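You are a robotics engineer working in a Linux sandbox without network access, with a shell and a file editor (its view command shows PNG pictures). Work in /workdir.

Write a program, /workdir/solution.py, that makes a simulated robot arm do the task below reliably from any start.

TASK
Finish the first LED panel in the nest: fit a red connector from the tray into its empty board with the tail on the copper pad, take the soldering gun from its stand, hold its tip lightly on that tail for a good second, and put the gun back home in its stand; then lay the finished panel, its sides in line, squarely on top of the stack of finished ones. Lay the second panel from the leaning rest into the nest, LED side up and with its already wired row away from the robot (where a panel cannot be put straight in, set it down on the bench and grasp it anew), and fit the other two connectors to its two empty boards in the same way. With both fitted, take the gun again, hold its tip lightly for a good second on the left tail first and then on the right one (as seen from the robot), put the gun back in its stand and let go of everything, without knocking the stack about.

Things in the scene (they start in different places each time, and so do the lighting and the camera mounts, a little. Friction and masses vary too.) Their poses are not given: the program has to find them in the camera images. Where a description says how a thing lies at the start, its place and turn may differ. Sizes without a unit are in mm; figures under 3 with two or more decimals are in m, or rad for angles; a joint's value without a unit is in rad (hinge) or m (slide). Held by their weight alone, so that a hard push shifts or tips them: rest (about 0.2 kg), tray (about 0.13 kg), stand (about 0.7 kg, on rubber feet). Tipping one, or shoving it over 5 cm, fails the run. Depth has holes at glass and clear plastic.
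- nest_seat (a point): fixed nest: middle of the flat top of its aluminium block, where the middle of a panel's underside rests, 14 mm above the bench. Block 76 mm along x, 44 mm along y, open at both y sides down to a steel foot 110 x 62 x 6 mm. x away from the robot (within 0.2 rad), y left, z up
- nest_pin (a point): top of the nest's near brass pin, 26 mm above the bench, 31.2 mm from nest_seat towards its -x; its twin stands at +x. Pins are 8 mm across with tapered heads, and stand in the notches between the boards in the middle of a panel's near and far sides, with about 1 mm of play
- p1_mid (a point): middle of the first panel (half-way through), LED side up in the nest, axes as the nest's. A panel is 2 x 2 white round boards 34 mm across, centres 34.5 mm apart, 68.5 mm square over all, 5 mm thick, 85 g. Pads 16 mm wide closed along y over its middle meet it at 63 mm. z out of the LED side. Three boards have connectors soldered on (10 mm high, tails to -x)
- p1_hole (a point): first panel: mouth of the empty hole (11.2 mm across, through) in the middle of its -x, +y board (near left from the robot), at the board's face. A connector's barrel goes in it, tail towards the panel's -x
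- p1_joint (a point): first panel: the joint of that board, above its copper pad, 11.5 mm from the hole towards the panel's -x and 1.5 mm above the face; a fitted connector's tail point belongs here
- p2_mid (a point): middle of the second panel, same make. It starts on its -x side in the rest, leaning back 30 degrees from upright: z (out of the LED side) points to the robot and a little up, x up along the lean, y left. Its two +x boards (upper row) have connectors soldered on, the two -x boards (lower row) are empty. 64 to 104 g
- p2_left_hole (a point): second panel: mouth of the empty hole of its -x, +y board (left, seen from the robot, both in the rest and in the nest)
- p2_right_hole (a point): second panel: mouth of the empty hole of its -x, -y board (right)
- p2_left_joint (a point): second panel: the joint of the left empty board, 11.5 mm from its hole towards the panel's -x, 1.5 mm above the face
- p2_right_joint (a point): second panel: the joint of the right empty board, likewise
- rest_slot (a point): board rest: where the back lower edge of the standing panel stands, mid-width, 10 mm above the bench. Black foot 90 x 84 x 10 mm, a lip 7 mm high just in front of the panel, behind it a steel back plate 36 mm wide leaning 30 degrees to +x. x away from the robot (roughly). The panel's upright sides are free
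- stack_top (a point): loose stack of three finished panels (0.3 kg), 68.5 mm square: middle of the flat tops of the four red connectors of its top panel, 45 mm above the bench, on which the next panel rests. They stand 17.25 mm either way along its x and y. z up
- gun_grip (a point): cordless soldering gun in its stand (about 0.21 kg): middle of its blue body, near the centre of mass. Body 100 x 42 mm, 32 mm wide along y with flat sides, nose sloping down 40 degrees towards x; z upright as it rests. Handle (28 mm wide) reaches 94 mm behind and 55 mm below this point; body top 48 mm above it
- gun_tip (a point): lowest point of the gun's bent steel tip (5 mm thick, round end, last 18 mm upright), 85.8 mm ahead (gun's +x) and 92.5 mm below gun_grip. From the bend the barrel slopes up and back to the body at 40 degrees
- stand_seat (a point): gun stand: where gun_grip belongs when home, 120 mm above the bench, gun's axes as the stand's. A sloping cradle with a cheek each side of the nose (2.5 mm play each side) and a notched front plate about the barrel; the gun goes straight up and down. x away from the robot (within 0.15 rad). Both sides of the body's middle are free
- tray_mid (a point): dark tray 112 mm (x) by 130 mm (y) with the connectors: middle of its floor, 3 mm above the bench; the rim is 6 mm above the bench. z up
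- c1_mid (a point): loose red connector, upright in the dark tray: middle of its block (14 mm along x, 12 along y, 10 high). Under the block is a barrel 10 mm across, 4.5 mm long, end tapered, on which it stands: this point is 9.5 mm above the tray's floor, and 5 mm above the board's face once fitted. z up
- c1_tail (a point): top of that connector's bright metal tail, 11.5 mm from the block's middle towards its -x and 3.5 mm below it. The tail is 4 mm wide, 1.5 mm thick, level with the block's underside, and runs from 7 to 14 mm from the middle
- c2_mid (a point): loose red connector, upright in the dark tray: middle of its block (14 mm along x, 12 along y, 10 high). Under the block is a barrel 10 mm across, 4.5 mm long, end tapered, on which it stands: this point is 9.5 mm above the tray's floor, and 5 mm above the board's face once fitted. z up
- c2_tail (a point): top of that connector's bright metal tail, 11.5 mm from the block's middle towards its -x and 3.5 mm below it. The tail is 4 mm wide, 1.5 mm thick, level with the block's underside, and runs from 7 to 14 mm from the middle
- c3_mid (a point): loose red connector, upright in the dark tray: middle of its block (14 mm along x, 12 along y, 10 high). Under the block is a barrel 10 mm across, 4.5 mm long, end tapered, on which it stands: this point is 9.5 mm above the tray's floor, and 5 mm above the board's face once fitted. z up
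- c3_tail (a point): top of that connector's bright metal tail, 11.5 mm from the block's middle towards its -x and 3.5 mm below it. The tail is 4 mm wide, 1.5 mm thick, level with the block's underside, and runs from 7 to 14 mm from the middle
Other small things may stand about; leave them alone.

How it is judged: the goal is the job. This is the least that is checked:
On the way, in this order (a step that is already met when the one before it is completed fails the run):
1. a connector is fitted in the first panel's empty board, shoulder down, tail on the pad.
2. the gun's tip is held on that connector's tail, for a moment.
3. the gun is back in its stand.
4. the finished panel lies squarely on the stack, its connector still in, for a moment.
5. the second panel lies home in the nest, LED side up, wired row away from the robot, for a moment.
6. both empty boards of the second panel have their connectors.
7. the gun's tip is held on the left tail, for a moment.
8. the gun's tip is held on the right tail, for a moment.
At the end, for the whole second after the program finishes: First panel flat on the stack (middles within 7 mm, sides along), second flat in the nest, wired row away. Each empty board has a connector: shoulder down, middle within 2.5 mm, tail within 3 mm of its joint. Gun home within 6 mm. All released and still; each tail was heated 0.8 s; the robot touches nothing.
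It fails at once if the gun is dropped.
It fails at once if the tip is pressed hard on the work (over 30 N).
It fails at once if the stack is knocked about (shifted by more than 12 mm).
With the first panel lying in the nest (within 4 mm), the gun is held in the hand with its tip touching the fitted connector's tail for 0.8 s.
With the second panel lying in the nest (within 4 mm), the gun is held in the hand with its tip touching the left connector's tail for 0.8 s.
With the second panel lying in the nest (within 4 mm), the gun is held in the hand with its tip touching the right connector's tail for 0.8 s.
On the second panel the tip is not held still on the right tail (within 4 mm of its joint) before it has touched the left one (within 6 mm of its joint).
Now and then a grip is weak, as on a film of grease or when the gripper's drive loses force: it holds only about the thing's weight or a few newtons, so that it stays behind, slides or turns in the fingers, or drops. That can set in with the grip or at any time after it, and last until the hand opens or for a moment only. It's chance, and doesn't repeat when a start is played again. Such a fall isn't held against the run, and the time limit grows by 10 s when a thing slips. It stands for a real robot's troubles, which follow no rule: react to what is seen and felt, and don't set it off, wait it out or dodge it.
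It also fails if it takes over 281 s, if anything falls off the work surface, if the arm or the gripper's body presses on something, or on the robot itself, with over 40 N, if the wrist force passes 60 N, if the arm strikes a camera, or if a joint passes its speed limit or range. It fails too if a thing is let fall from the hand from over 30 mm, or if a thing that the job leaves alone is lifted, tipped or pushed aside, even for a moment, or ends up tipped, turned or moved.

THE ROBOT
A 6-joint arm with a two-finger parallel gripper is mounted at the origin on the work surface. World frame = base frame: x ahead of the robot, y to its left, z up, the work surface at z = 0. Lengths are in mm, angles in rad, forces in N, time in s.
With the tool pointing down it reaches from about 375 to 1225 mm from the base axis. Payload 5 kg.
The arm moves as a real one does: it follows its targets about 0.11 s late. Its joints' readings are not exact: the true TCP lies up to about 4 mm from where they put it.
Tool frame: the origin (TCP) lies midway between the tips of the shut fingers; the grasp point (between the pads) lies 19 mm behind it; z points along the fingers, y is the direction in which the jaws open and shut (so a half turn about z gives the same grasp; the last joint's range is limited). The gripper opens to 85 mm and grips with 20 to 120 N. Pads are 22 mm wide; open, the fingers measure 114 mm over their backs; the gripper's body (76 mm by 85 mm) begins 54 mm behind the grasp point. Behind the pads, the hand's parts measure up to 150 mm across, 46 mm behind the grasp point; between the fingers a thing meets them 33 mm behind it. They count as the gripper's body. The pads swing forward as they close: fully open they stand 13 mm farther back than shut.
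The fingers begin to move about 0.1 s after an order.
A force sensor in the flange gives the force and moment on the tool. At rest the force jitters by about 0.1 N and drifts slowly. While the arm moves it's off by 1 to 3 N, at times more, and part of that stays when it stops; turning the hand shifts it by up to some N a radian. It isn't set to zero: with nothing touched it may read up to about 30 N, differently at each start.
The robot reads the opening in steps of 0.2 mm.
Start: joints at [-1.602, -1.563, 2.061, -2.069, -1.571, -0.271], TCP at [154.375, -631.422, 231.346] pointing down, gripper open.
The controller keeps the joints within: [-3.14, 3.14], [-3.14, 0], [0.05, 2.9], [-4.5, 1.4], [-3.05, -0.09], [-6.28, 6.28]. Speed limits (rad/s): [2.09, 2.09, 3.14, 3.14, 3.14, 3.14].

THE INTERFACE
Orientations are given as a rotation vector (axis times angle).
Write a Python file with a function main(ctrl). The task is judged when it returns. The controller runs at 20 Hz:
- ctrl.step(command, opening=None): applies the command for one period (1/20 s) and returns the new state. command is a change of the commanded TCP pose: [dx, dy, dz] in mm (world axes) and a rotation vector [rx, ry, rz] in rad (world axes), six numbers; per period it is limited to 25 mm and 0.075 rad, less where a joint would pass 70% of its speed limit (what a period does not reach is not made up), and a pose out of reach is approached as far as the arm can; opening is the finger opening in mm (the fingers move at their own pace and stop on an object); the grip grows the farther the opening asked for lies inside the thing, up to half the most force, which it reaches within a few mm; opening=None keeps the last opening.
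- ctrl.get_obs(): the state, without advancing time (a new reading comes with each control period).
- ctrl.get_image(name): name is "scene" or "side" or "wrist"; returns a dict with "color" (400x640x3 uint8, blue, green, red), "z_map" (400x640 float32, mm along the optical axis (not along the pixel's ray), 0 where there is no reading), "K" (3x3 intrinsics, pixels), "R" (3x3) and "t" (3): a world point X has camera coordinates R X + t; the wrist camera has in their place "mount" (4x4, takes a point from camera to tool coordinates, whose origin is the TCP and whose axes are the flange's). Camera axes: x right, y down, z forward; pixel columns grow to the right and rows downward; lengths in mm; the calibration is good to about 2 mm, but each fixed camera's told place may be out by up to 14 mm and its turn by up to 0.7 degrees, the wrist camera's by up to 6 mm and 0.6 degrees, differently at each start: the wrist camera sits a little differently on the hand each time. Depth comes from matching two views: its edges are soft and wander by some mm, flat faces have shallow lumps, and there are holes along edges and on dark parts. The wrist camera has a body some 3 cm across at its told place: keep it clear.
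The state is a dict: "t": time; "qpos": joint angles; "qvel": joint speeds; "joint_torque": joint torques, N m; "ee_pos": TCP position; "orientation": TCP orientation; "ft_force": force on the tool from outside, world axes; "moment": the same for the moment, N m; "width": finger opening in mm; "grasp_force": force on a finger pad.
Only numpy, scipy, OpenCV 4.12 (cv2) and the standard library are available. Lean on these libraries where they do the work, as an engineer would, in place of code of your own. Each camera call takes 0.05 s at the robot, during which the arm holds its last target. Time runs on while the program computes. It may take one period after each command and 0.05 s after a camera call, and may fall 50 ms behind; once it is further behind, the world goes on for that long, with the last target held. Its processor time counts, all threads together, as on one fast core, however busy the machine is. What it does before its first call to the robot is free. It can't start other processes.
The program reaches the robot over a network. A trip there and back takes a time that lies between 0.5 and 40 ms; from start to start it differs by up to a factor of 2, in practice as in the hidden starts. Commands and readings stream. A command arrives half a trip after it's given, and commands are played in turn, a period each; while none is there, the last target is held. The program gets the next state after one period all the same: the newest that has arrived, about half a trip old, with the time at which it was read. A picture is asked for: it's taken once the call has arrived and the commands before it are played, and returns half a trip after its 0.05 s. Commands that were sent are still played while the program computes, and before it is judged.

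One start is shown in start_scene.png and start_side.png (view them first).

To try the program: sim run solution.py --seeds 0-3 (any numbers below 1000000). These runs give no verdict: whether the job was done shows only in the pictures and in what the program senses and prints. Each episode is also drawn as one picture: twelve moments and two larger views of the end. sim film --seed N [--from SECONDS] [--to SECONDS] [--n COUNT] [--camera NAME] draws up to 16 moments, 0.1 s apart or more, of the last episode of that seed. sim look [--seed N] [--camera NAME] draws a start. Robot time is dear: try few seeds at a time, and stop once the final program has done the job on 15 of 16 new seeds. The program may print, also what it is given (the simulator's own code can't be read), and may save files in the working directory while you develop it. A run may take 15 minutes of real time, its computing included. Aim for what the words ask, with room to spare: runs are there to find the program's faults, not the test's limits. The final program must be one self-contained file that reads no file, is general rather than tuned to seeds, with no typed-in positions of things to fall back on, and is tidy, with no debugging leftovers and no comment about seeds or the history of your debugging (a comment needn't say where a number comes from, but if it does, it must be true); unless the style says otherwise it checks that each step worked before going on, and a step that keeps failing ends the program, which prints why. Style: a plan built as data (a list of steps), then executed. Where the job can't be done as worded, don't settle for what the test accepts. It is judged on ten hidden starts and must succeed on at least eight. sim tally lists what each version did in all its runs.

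View /workdir/start_scene.png

View /workdir/start_side.png

```bash
cd /workdir; ls -la; sim --help; sim run --help; sim film --help; sim look --help; nproc; python3 --version
```

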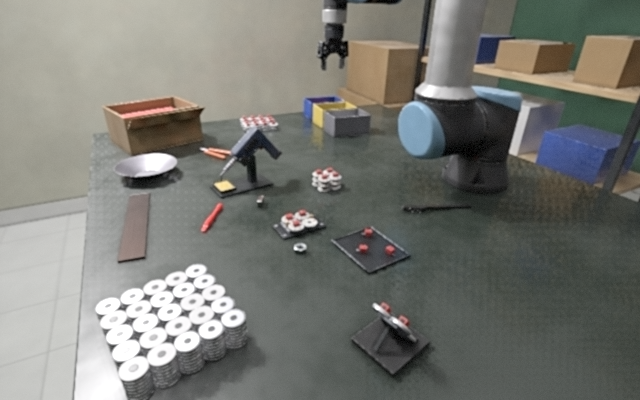

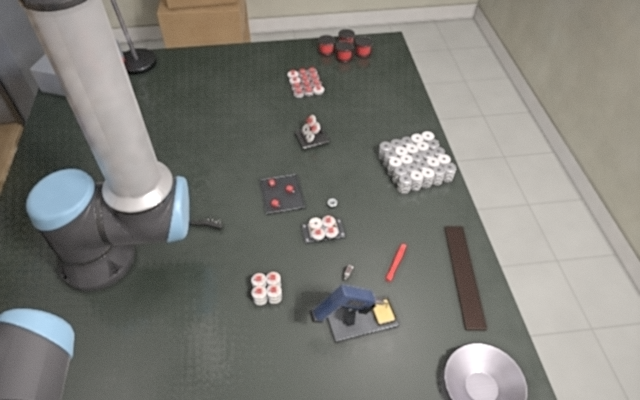

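```text
total 656
drwxr-xr-x  3 agent agent   4096 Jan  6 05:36 .
drwxr-xr-x 23 root  root    4096 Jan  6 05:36 ..
drwxr-xr-x  2 agent agent   4096 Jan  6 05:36 pics
-rw-r--r--  1 agent agent 326626 Jan  1  1970 start_scene.png
-rw-r--r--  1 agent agent 328667 Jan  1  1970 start_side.png
usage: sim [-h] {run,look,film,tally} ...

positional arguments:
  {run,look,film,tally}

options:
  -h, --help            show this help message and exit
usage: sim run [-h] [--seeds SEEDS] [--film] program

positional arguments:
  program

options:
  -h, --help     show this help message and exit
  --seeds SEEDS
  --film
usage: sim film [-h] [--seed SEED] [--from START] [--to STOP] [--n N]
                [--camera CAMERA]

options:
  -h, --help       show this help message and exit
  --seed SEED
  --from START
  --to STOP
  --n N
  --camera CAMERA
usage: sim look [-h] [--seed SEED] [--camera CAMERA]

options:
  -h, --help       show this help message and exit
  --seed SEED
  --camera CAMERA
4
Python 3.13.15
```

```bash
cd /workdir; ls -la pics; sim tally; for s in 1 2 3; do sim look --seed $s --camera side; done; sim look --seed 1 --camera wrist; ls pics; python3 -c "import cv2, scipy, numpy; print(cv2.__version__, scipy.__version__, numpy.__version__)"; python3 -c "import matplotlib"
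```

```text
total 8
drwxr-xr-x 2 agent agent 4096 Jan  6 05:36 .
drwxr-xr-x 3 agent agent 4096 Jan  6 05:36 ..
no runs yet
picture: /workdir/pics/look_1.png
picture: /workdir/pics/look_2.png
picture: /workdir/pics/look_3.png
picture: /workdir/pics/look_4.png
look_1.png
look_2.png
look_3.png
look_4.png
4.12.0 1.16.1 2.3.5
Traceback (most recent call last):
  File "<string>", line 1, in <module>
    import matplotlib
ModuleNotFoundError: No module named 'matplotlib'
```

View /workdir/pics/look_1.png

View /workdir/pics/look_2.png

View /workdir/pics/look_3.png

View /workdir/pics/look_4.png

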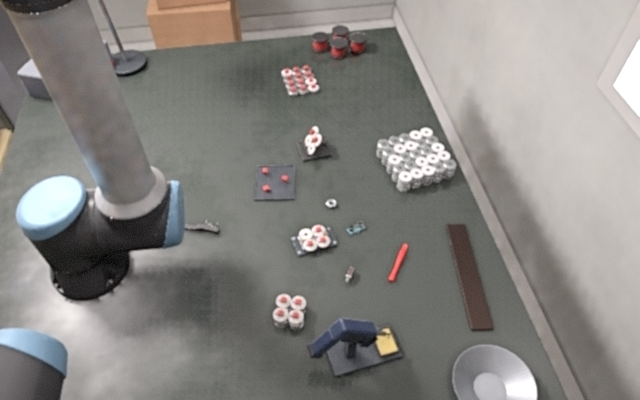

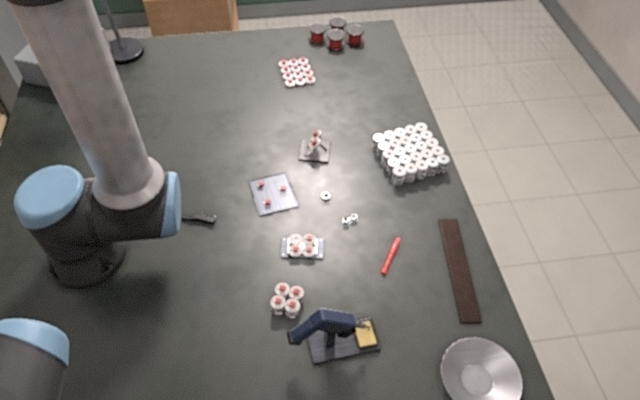

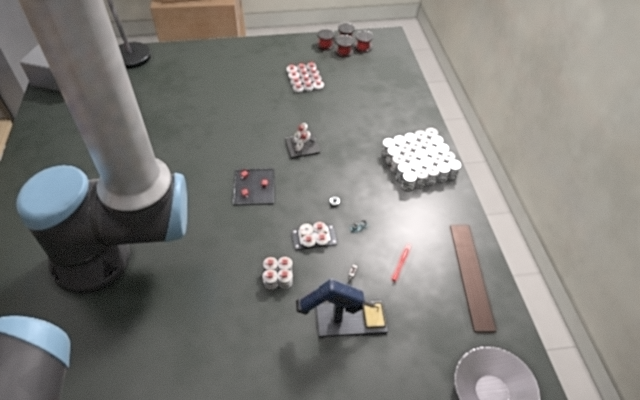

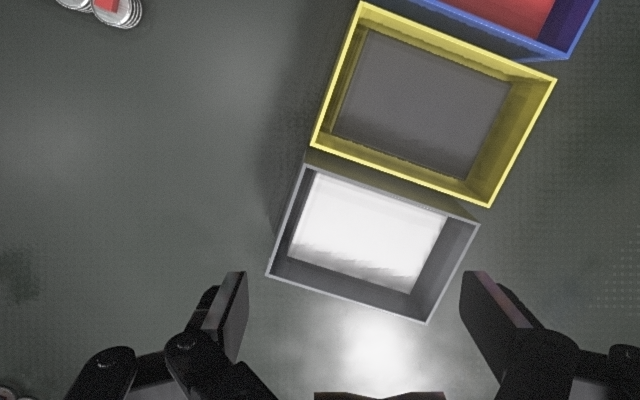

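```bash
cd /workdir; mkdir -p dev data; cat > dev/p0.py <<'E'
import numpy as np, pickle, time
def main(ctrl):
    o=ctrl.get_obs(); print(o)
    d={n:ctrl.get_image(n) for n in ("scene","side","wrist")}
    for n in d:
        print(n,{k:(np.round(v,3).tolist() if np.size(v)<20 else v.shape) for k,v in d[n].items()})
    d['obs']=o
    pickle.dump(d,open('/workdir/data/p0_%d.pkl'%(time.time()*1000),'wb'))
E
time sim run dev/p0.py --seeds 0-1; ls data
```

```text
seed 0: ran (1.49 s)
  peaks (forces smoothed over 0.04 s; joint_speed as a share of its limit): {'wrist_N': 0.03, 'joint_speed': 0.0}
  printed:
    {'t': 0.0, 'qpos': array([-1.60200206, -1.56330093,  2.06120357, -2.06879941, -1.57079953,
           -0.27100518]), 'qvel': array([ 1.79475333e-03, -1.11673881e-03, -3.66828688e-03, -1.43763825e-03,
           -3.05779676e-03, -8.18206118e-05]), 'joint_torque': array([ 1.69184731e-02, -4.21165602e+01, -4.13766620e+01, -4.13186258e+00,
            8.02749888e-04,  8.94627467e-03]), 'ee_pos': array([ 154.37348665, -631.42042627,  231.34444473]), 'orientation': array([ 2.47114029e+00, -1.93972929e+00,  8.94456316e-05]), 'ft_force': array([  6.55478923,  12.33183172, -20.63881891]), 'moment': array([ 0.42580681, -0.02321689,  0.12196864]), 'grasp_force': 0.0, 'width': 85.47}
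    scene {'color': (400, 640, 3), 'z_map': (400, 640), 'K': [[369.222, 0.0, 324.041], [0.0, 369.222, 194.215], [0.0, 0.0, 1.0]], 'R': [[-0.88, 0.475, 0.014], [0.211, 0.417, -0.884], [-0.426, -0.775, -0.467]], 't': [458.332, -53.115, 1140.603]}
    side {'color': (400, 640, 3), 'z_map': (400, 640), 'K': [[504.462, 0.0, 307.428], [0.0, 504.462, 202.641], [0.0, 0.0, 1.0]], 'R': [[0.993, -0.114, -0.001], [-0.089, -0.762, -0.641], [0.072, 0.637, -0.768]], 't': [-550.866, 135.288, 1273.122]}
    wrist {'color': (400, 640, 3), 'z_map': (400, 640), 'K': [[366.706, 0.0, 319.469], [0.0, 366.706, 195.353], [0.0, 0.0, 1.0]], 'mount': [[-0.002, -0.951, -0.31, 79.073], [1.0, -0.001, -0.002, -17.067], [0.001, -0.31, 0.951, -142.209], [0.0, 0.0, 0.0, 1.0]]}
seed 1: ran (1.51 s)
  peaks (forces smoothed over 0.04 s; joint_speed as a share of its limit): {'wrist_N': 0.03, 'joint_speed': 0.0}
  printed:
    {'t': 0.0, 'qpos': array([-1.60199964, -1.56329872,  2.06120019, -2.06880182, -1.57079885,
           -0.27099879]), 'qvel': array([-7.98778605e-04,  7.11520324e-04, -3.11513122e-03, -3.28209439e-05,
            4.15919307e-03,  3.19062110e-03]), 'joint_torque': array([ 2.18399145e-02, -4.21463202e+01, -4.13654296e+01, -4.12849223e+00,
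            2.58813201e-02,  2.10024602e-02]), 'ee_pos': array([ 154.37512712, -631.42276481,  231.34544233]), 'orientation': array([ 2.47113449e+00, -1.93973269e+00,  9.36274356e-05]), 'ft_force': array([  1.76279407, -11.94628676,  -5.32712473]), 'moment': array([ 0.03266275, -0.00945165,  0.04084918]), 'grasp_force': 0.0, 'width': 85.47}
    scene {'color': (400, 640, 3), 'z_map': (400, 640), 'K': [[369.222, 0.0, 324.041], [0.0, 369.222, 194.215], [0.0, 0.0, 1.0]], 'R': [[-0.87, 0.492, 0.007], [0.215, 0.393, -0.894], [-0.443, -0.777, -0.448]], 't': [456.386, -71.133, 1115.307]}
    side {'color': (400, 640, 3), 'z_map': (400, 640), 'K': [[504.462, 0.0, 307.428], [0.0, 504.462, 202.641], [0.0, 0.0, 1.0]], 'R': [[0.989, -0.145, -0.021], [-0.125, -0.766, -0.63], [0.075, 0.626, -0.776]], 't': [-548.699, 157.651, 1276.243]}
    wrist {'color': (400, 640, 3), 'z_map': (400, 640), 'K': [[366.706, 0.0, 319.469], [0.0, 366.706, 195.353], [0.0, 0.0, 1.0]], 'mount': [[-0.002, -0.951, -0.31, 79.073], [1.0, -0.001, -0.002, -17.07], [0.001, -0.31, 0.951, -142.205], [0.0, 0.0, 0.0, 1.0]]}
2 run
p0_1799214967548.pkl
p0_1799214968554.pkl

real	0m5.223s
user	0m0.034s
sys	0m0.004s
```

```bash
cd /workdir; cat > dev/a0.py <<'E'
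import numpy as np, pickle, glob, cv2
from scipy.spatial.transform import Rotation as Rot
np.set_printoptions(precision=3,suppress=True)
def fk(q,d,a):
    al=[np.pi/2,0,0,np.pi/2,-np.pi/2,0]
    T=np.diag([-1.,-1,1,1])
    for i in range(6):
        c,s=np.cos(q[i]),np.sin(q[i]);ca,sa=np.cos(al[i]),np.sin(al[i])
        T=T@np.array([[c,-s*ca,s*sa,a[i]*c],[s,c*ca,-c*sa,a[i]*s],[0,sa,ca,d[i]],[0,0,0,1]])
    return T
for k,f in enumerate(sorted(glob.glob('data/p0*'))):
    D=pickle.load(open(f,'rb'));o=D['obs']
    print(fk(o['qpos'],[180.7,0,0,174.15,119.85,116.55],[0,-612.7,-571.55,0,0,0]),o['ee_pos']);print(Rot.from_rotvec(o['orientation']).as_matrix())
    ims=[]
    for n in('scene','side'):
        I=D[n];K=I['K'];R=I['R'];t=I['t'];print(n,-R.T@t)
        xs,ys=np.meshgrid(np.arange(200,1100),np.arange(500,-500,-1))
        P=np.stack([xs,ys,0*xs+10],-1)@R.T+t;uv=(P@K.T);uv=(uv[...,:2]/uv[...,2:]).astype(np.float32)
        im=cv2.remap(I['color'],uv[...,0],uv[...,1],cv2.INTER_CUBIC)
        v,u=np.mgrid[:400,:640];z=I['z_map']
        W=((np.stack([u,v,1+0*u],-1)@np.linalg.inv(K).T)*z[...,None]-t)@R
        h=cv2.applyColorMap(np.clip((W[...,2]+20)*2.5,0,255).astype(np.uint8),cv2.COLORMAP_TURBO);h[z==0]=0
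        for x in range(200,1100,100): cv2.line(im,(x-200,0),(x-200,999),(0,255,255),1);cv2.putText(im,str(x),(x-200,15),0,.5,(0,255,255))
        for y in range(-500,500,100): cv2.line(im,(0,500-y),(899,500-y),(0,255,255),1);cv2.putText(im,str(y),(0,500-y),0,.5,(0,255,255))
        ims.append(np.vstack([im,cv2.resize(h,(900,562))]))
    cv2.imwrite(f'pics/top{k}.png',np.hstack(ims))
E
python3 dev/a0.py
```

View /workdir/pics/top0.png

```text
[[  -0.971   -0.238   -0.     154.516]
 [  -0.238    0.971   -0.    -631.74 ]
 [   0.      -0.      -1.     403.883]
 [   0.       0.       0.       1.   ]] [ 154.375 -631.423  231.345]
[[ 0.238 -0.971 -0.   ]
 [-0.971 -0.238 -0.   ]
 [ 0.     0.    -1.   ]]
scene [906.421 669.32  433.209]
side [ 466.793 -757.184 1078.655]
[[  -0.971   -0.238   -0.     154.514]
 [  -0.238    0.971   -0.    -631.739]
 [   0.      -0.      -1.     403.882]
 [   0.       0.       0.       1.   ]] [ 154.373 -631.42   231.344]
[[ 0.238 -0.971 -0.   ]
 [-0.971 -0.238 -0.   ]
 [ 0.     0.    -1.   ]]
scene [900.166 688.397 479.245]
side [ 467.003 -770.681 1063.275]
```

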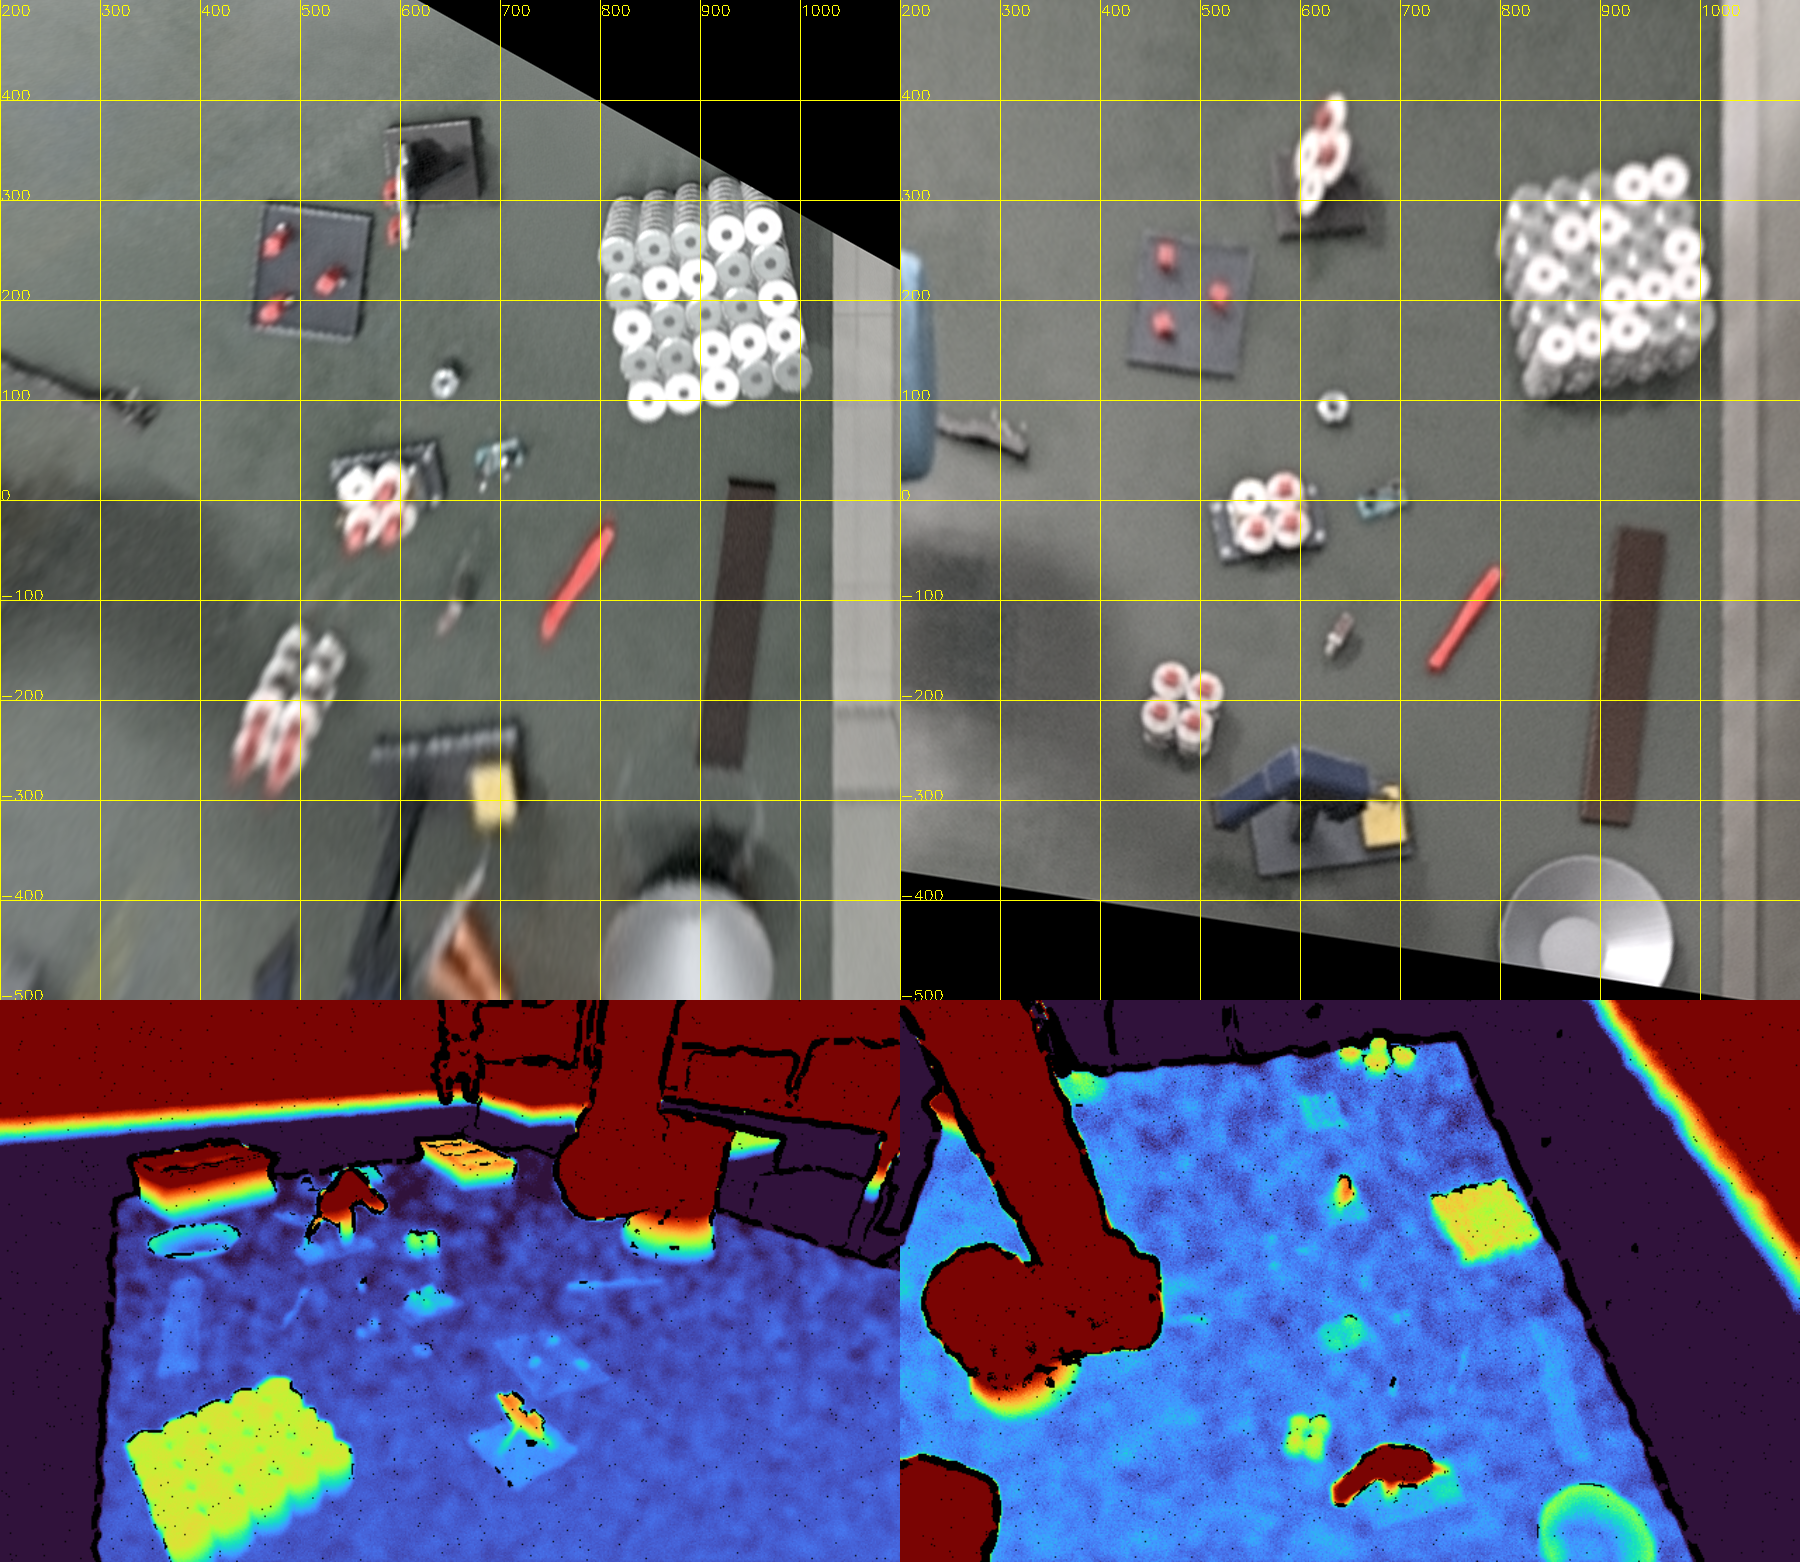

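```bash
cd /workdir; cat > dev/p1.py <<'E'
import numpy as np, pickle, time
from scipy.spatial.transform import Rotation as Rot
DOWN=np.diag([1.,-1,-1])
def Rz(a): return Rot.from_rotvec([0,0,a]).as_matrix()
def Ry(a): return Rot.from_rotvec([0,a,0]).as_matrix()
def Rx(a): return Rot.from_rotvec([a,0,0]).as_matrix()
def main(ctrl):
    o=ctrl.get_obs()
    S={'p':o['ee_pos'].copy(),'R':Rot.from_rotvec(o['orientation']).as_matrix()}
    log=[];shots=[]
    def step(p,R,w=None):
        o=ctrl.step(np.r_[p-S['p'],Rot.from_matrix(R@S['R'].T).as_rotvec()],w);S['p']=p;S['R']=R;log.append((p,R,o));return o
    def move(p,R,w=None):
        p=np.array(p,float);p0,R0=S['p'],S['R'];rv=Rot.from_matrix(R@R0.T).as_rotvec()
        d=np.linalg.norm(p-p0);a=np.linalg.norm(rv)
        T=max(d/400*1.6,a/1.3*1.6,np.sqrt(d/250),np.sqrt(a/1.0),.2);n=int(np.ceil(T*20))
        for i in range(1,n+1):
            s=.5-.5*np.cos(np.pi*i/n);step(p0+s*(p-p0),Rot.from_rotvec(s*rv).as_matrix()@R0,w)
        for i in range(8):o=step(p,R,w)
        return o
    def shot(tag,p,R,w=None):
        o=move(p,R,w);I=ctrl.get_image('wrist');I['obs']=ctrl.get_obs();I['tag']=tag;shots.append(I)
        print(tag,round(o['t'],1),np.round(o['ee_pos']-p,2),np.round(o['ft_force'],1),np.round(o['qpos'],2),o['width'])
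    fixed={n:ctrl.get_image(n) for n in('scene','side')}
    move([450,-450,300],Rz(-.6)@DOWN)
    shot('gun',[600,-310,270],DOWN)
    shot('gun',[600,-310,210],DOWN)
    shot('gun',[600,-300,230],Rz(1.57)@Ry(.3)@DOWN)
    move([470,-190,230],DOWN)
    shot('stack',[470,-190,110],DOWN)
    shot('nest',[565,0,120],DOWN)
    shot('nest',[545,0,60],DOWN)
    shot('nest',[570,-20,70],Rz(1.57)@DOWN)
    shot('nest',[570,20,70],Rz(-1.57)@DOWN)
    shot('nest',[530,0,70],Ry(-.35)@DOWN)
    shot('nest',[570,0,70],Ry(.3)@DOWN)
    shot('tray',[480,210,100],DOWN)
    shot('tray',[470,210,50],DOWN)
    move([520,300,130],DOWN)
    shot('rest',[590,320,150],DOWN)
    shot('rest',[550,320,85],Ry(-.78)@DOWN)
    move([520,200,150],DOWN,40)
    shot('fing',[520,200,150],DOWN,12)
    shot('fing',[520,200,150],DOWN,0)
    pickle.dump(dict(fixed=fixed,shots=shots,log=log),open('/workdir/data/p1_%d.pkl'%(time.time()*1000),'wb'))
E
time sim run dev/p1.py --seeds 0; sim run dev/p1.py --seeds 2 | head -3
cat > dev/mont.py <<'E'
import numpy as np, pickle, glob, cv2,sys
for k,f in enumerate(sorted(glob.glob('data/p1*'))):
    D=pickle.load(open(f,'rb'));ims=[s['color'] for s in D['shots']]
    while len(ims)%3: ims.append(0*ims[0])
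    M=np.vstack([np.hstack(ims[i:i+3]) for i in range(0,len(ims),3)])
    cv2.imwrite(f'pics/m{k}a.png',M[:1200]);cv2.imwrite(f'pics/m{k}b.png',M[1200:])
E
python3 dev/mont.py
```

View /workdir/pics/m0a.png

View /workdir/pics/m0b.png

```text
seed 0: ran (33.56 s, 0.09 s of it while the program computed)
  peaks (forces smoothed over 0.04 s; joint_speed as a share of its limit): {'wrist_N': 1.7, 'joint_speed': 0.69}
  printed:
    gun 3.3 [ 0.    0.01 -0.01] [  0.3   8.7 -21.1] [-0.74 -1.55  1.97 -1.99 -1.57 -0.74] 85.47
    gun 4.3 [-0.01 -0.   -0.01] [  0.3   9.7 -20.7] [-0.74 -1.5   2.04 -2.11 -1.57 -0.74] 85.47
    gun 6.7 [ 0. -0.  0.] [  2.9   1.9 -19.5] [-0.62 -1.55  2.12 -2.32 -1.81 -2.21] 85.47
    stack 10.3 [-0.01  0.   -0.01] [  0.4   9.4 -20.6] [-0.73 -1.67  2.42 -2.33 -1.57 -0.73] 85.47
    nest 11.7 [ 0.    0.01 -0.  ] [  0.1   9.1 -20.8] [-0.31 -1.58  2.32 -2.31 -1.57 -0.31] 85.47
    nest 12.7 [-0.    0.   -0.01] [  0.9   9.4 -20.4] [-0.32 -1.51  2.4  -2.46 -1.57 -0.32] 85.47
    nest 15.2 [-0. -0. -0.] [  2.8   1.9 -21. ] [-0.35 -1.49  2.35 -2.43 -1.57 -1.92] 85.47
    nest 19.5 [ 0.  0. -0.] [  7.6  12.1 -20.9] [-0.27 -1.49  2.35 -2.43 -1.57  1.3 ] 85.47
    nest 22.0 [ 0. -0. -0.] [  1.1   9.8 -22.6] [-0.42 -1.59  2.62 -2.92 -1.43 -0.39] 85.47
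    nest 23.3 [ 0.01 -0.   -0.01] [ -0.2   9.1 -19.2] [-0.27 -1.39  2.17 -2.06 -1.65 -0.26] 85.47
    tray 24.8 [-0.01  0.01  0.  ] [ -0.    9.6 -20.8] [ 0.07 -1.62  2.4  -2.36 -1.57  0.07] 85.47
    tray 25.7 [-0.01 -0.   -0.01] [  0.    9.1 -19.8] [ 0.08 -1.54  2.46 -2.49 -1.57  0.08] 85.47
    rest 27.9 [ 0.   -0.   -0.01] [ -0.4   9.1 -21.2] [ 0.23 -1.45  2.1  -2.23 -1.57  0.23] 85.47
    rest 29.4 [ 0.01  0.   -0.02] [  2.3   8.9 -24.1] [ 0.37 -1.24  2.54 -3.62 -1.83  0.27] 85.47
    fing 31.4 [ 0.16  0.37 -0.2 ] [  0.3   9.5 -20.5] [ 0.05 -1.64  2.3  -2.24 -1.57  0.05] 11.988
    fing 32.1 [ 0.16  0.37 -0.2 ] [  0.4   9.6 -20.6] [ 0.05 -1.64  2.3  -2.24 -1.57  0.05] 0.0
seed 0 drawn, picture: /workdir/pics/film_3_0.png
1 run
seed 2: ran (33.63 s, 0.06 s of it while the program computed)
  peaks (forces smoothed over 0.04 s; joint_speed as a share of its limit): {'wrist_N': 1.71, 'joint_speed': 0.69}
  printed:

real	0m49.316s
user	0m0.025s
sys	0m0.014s
```

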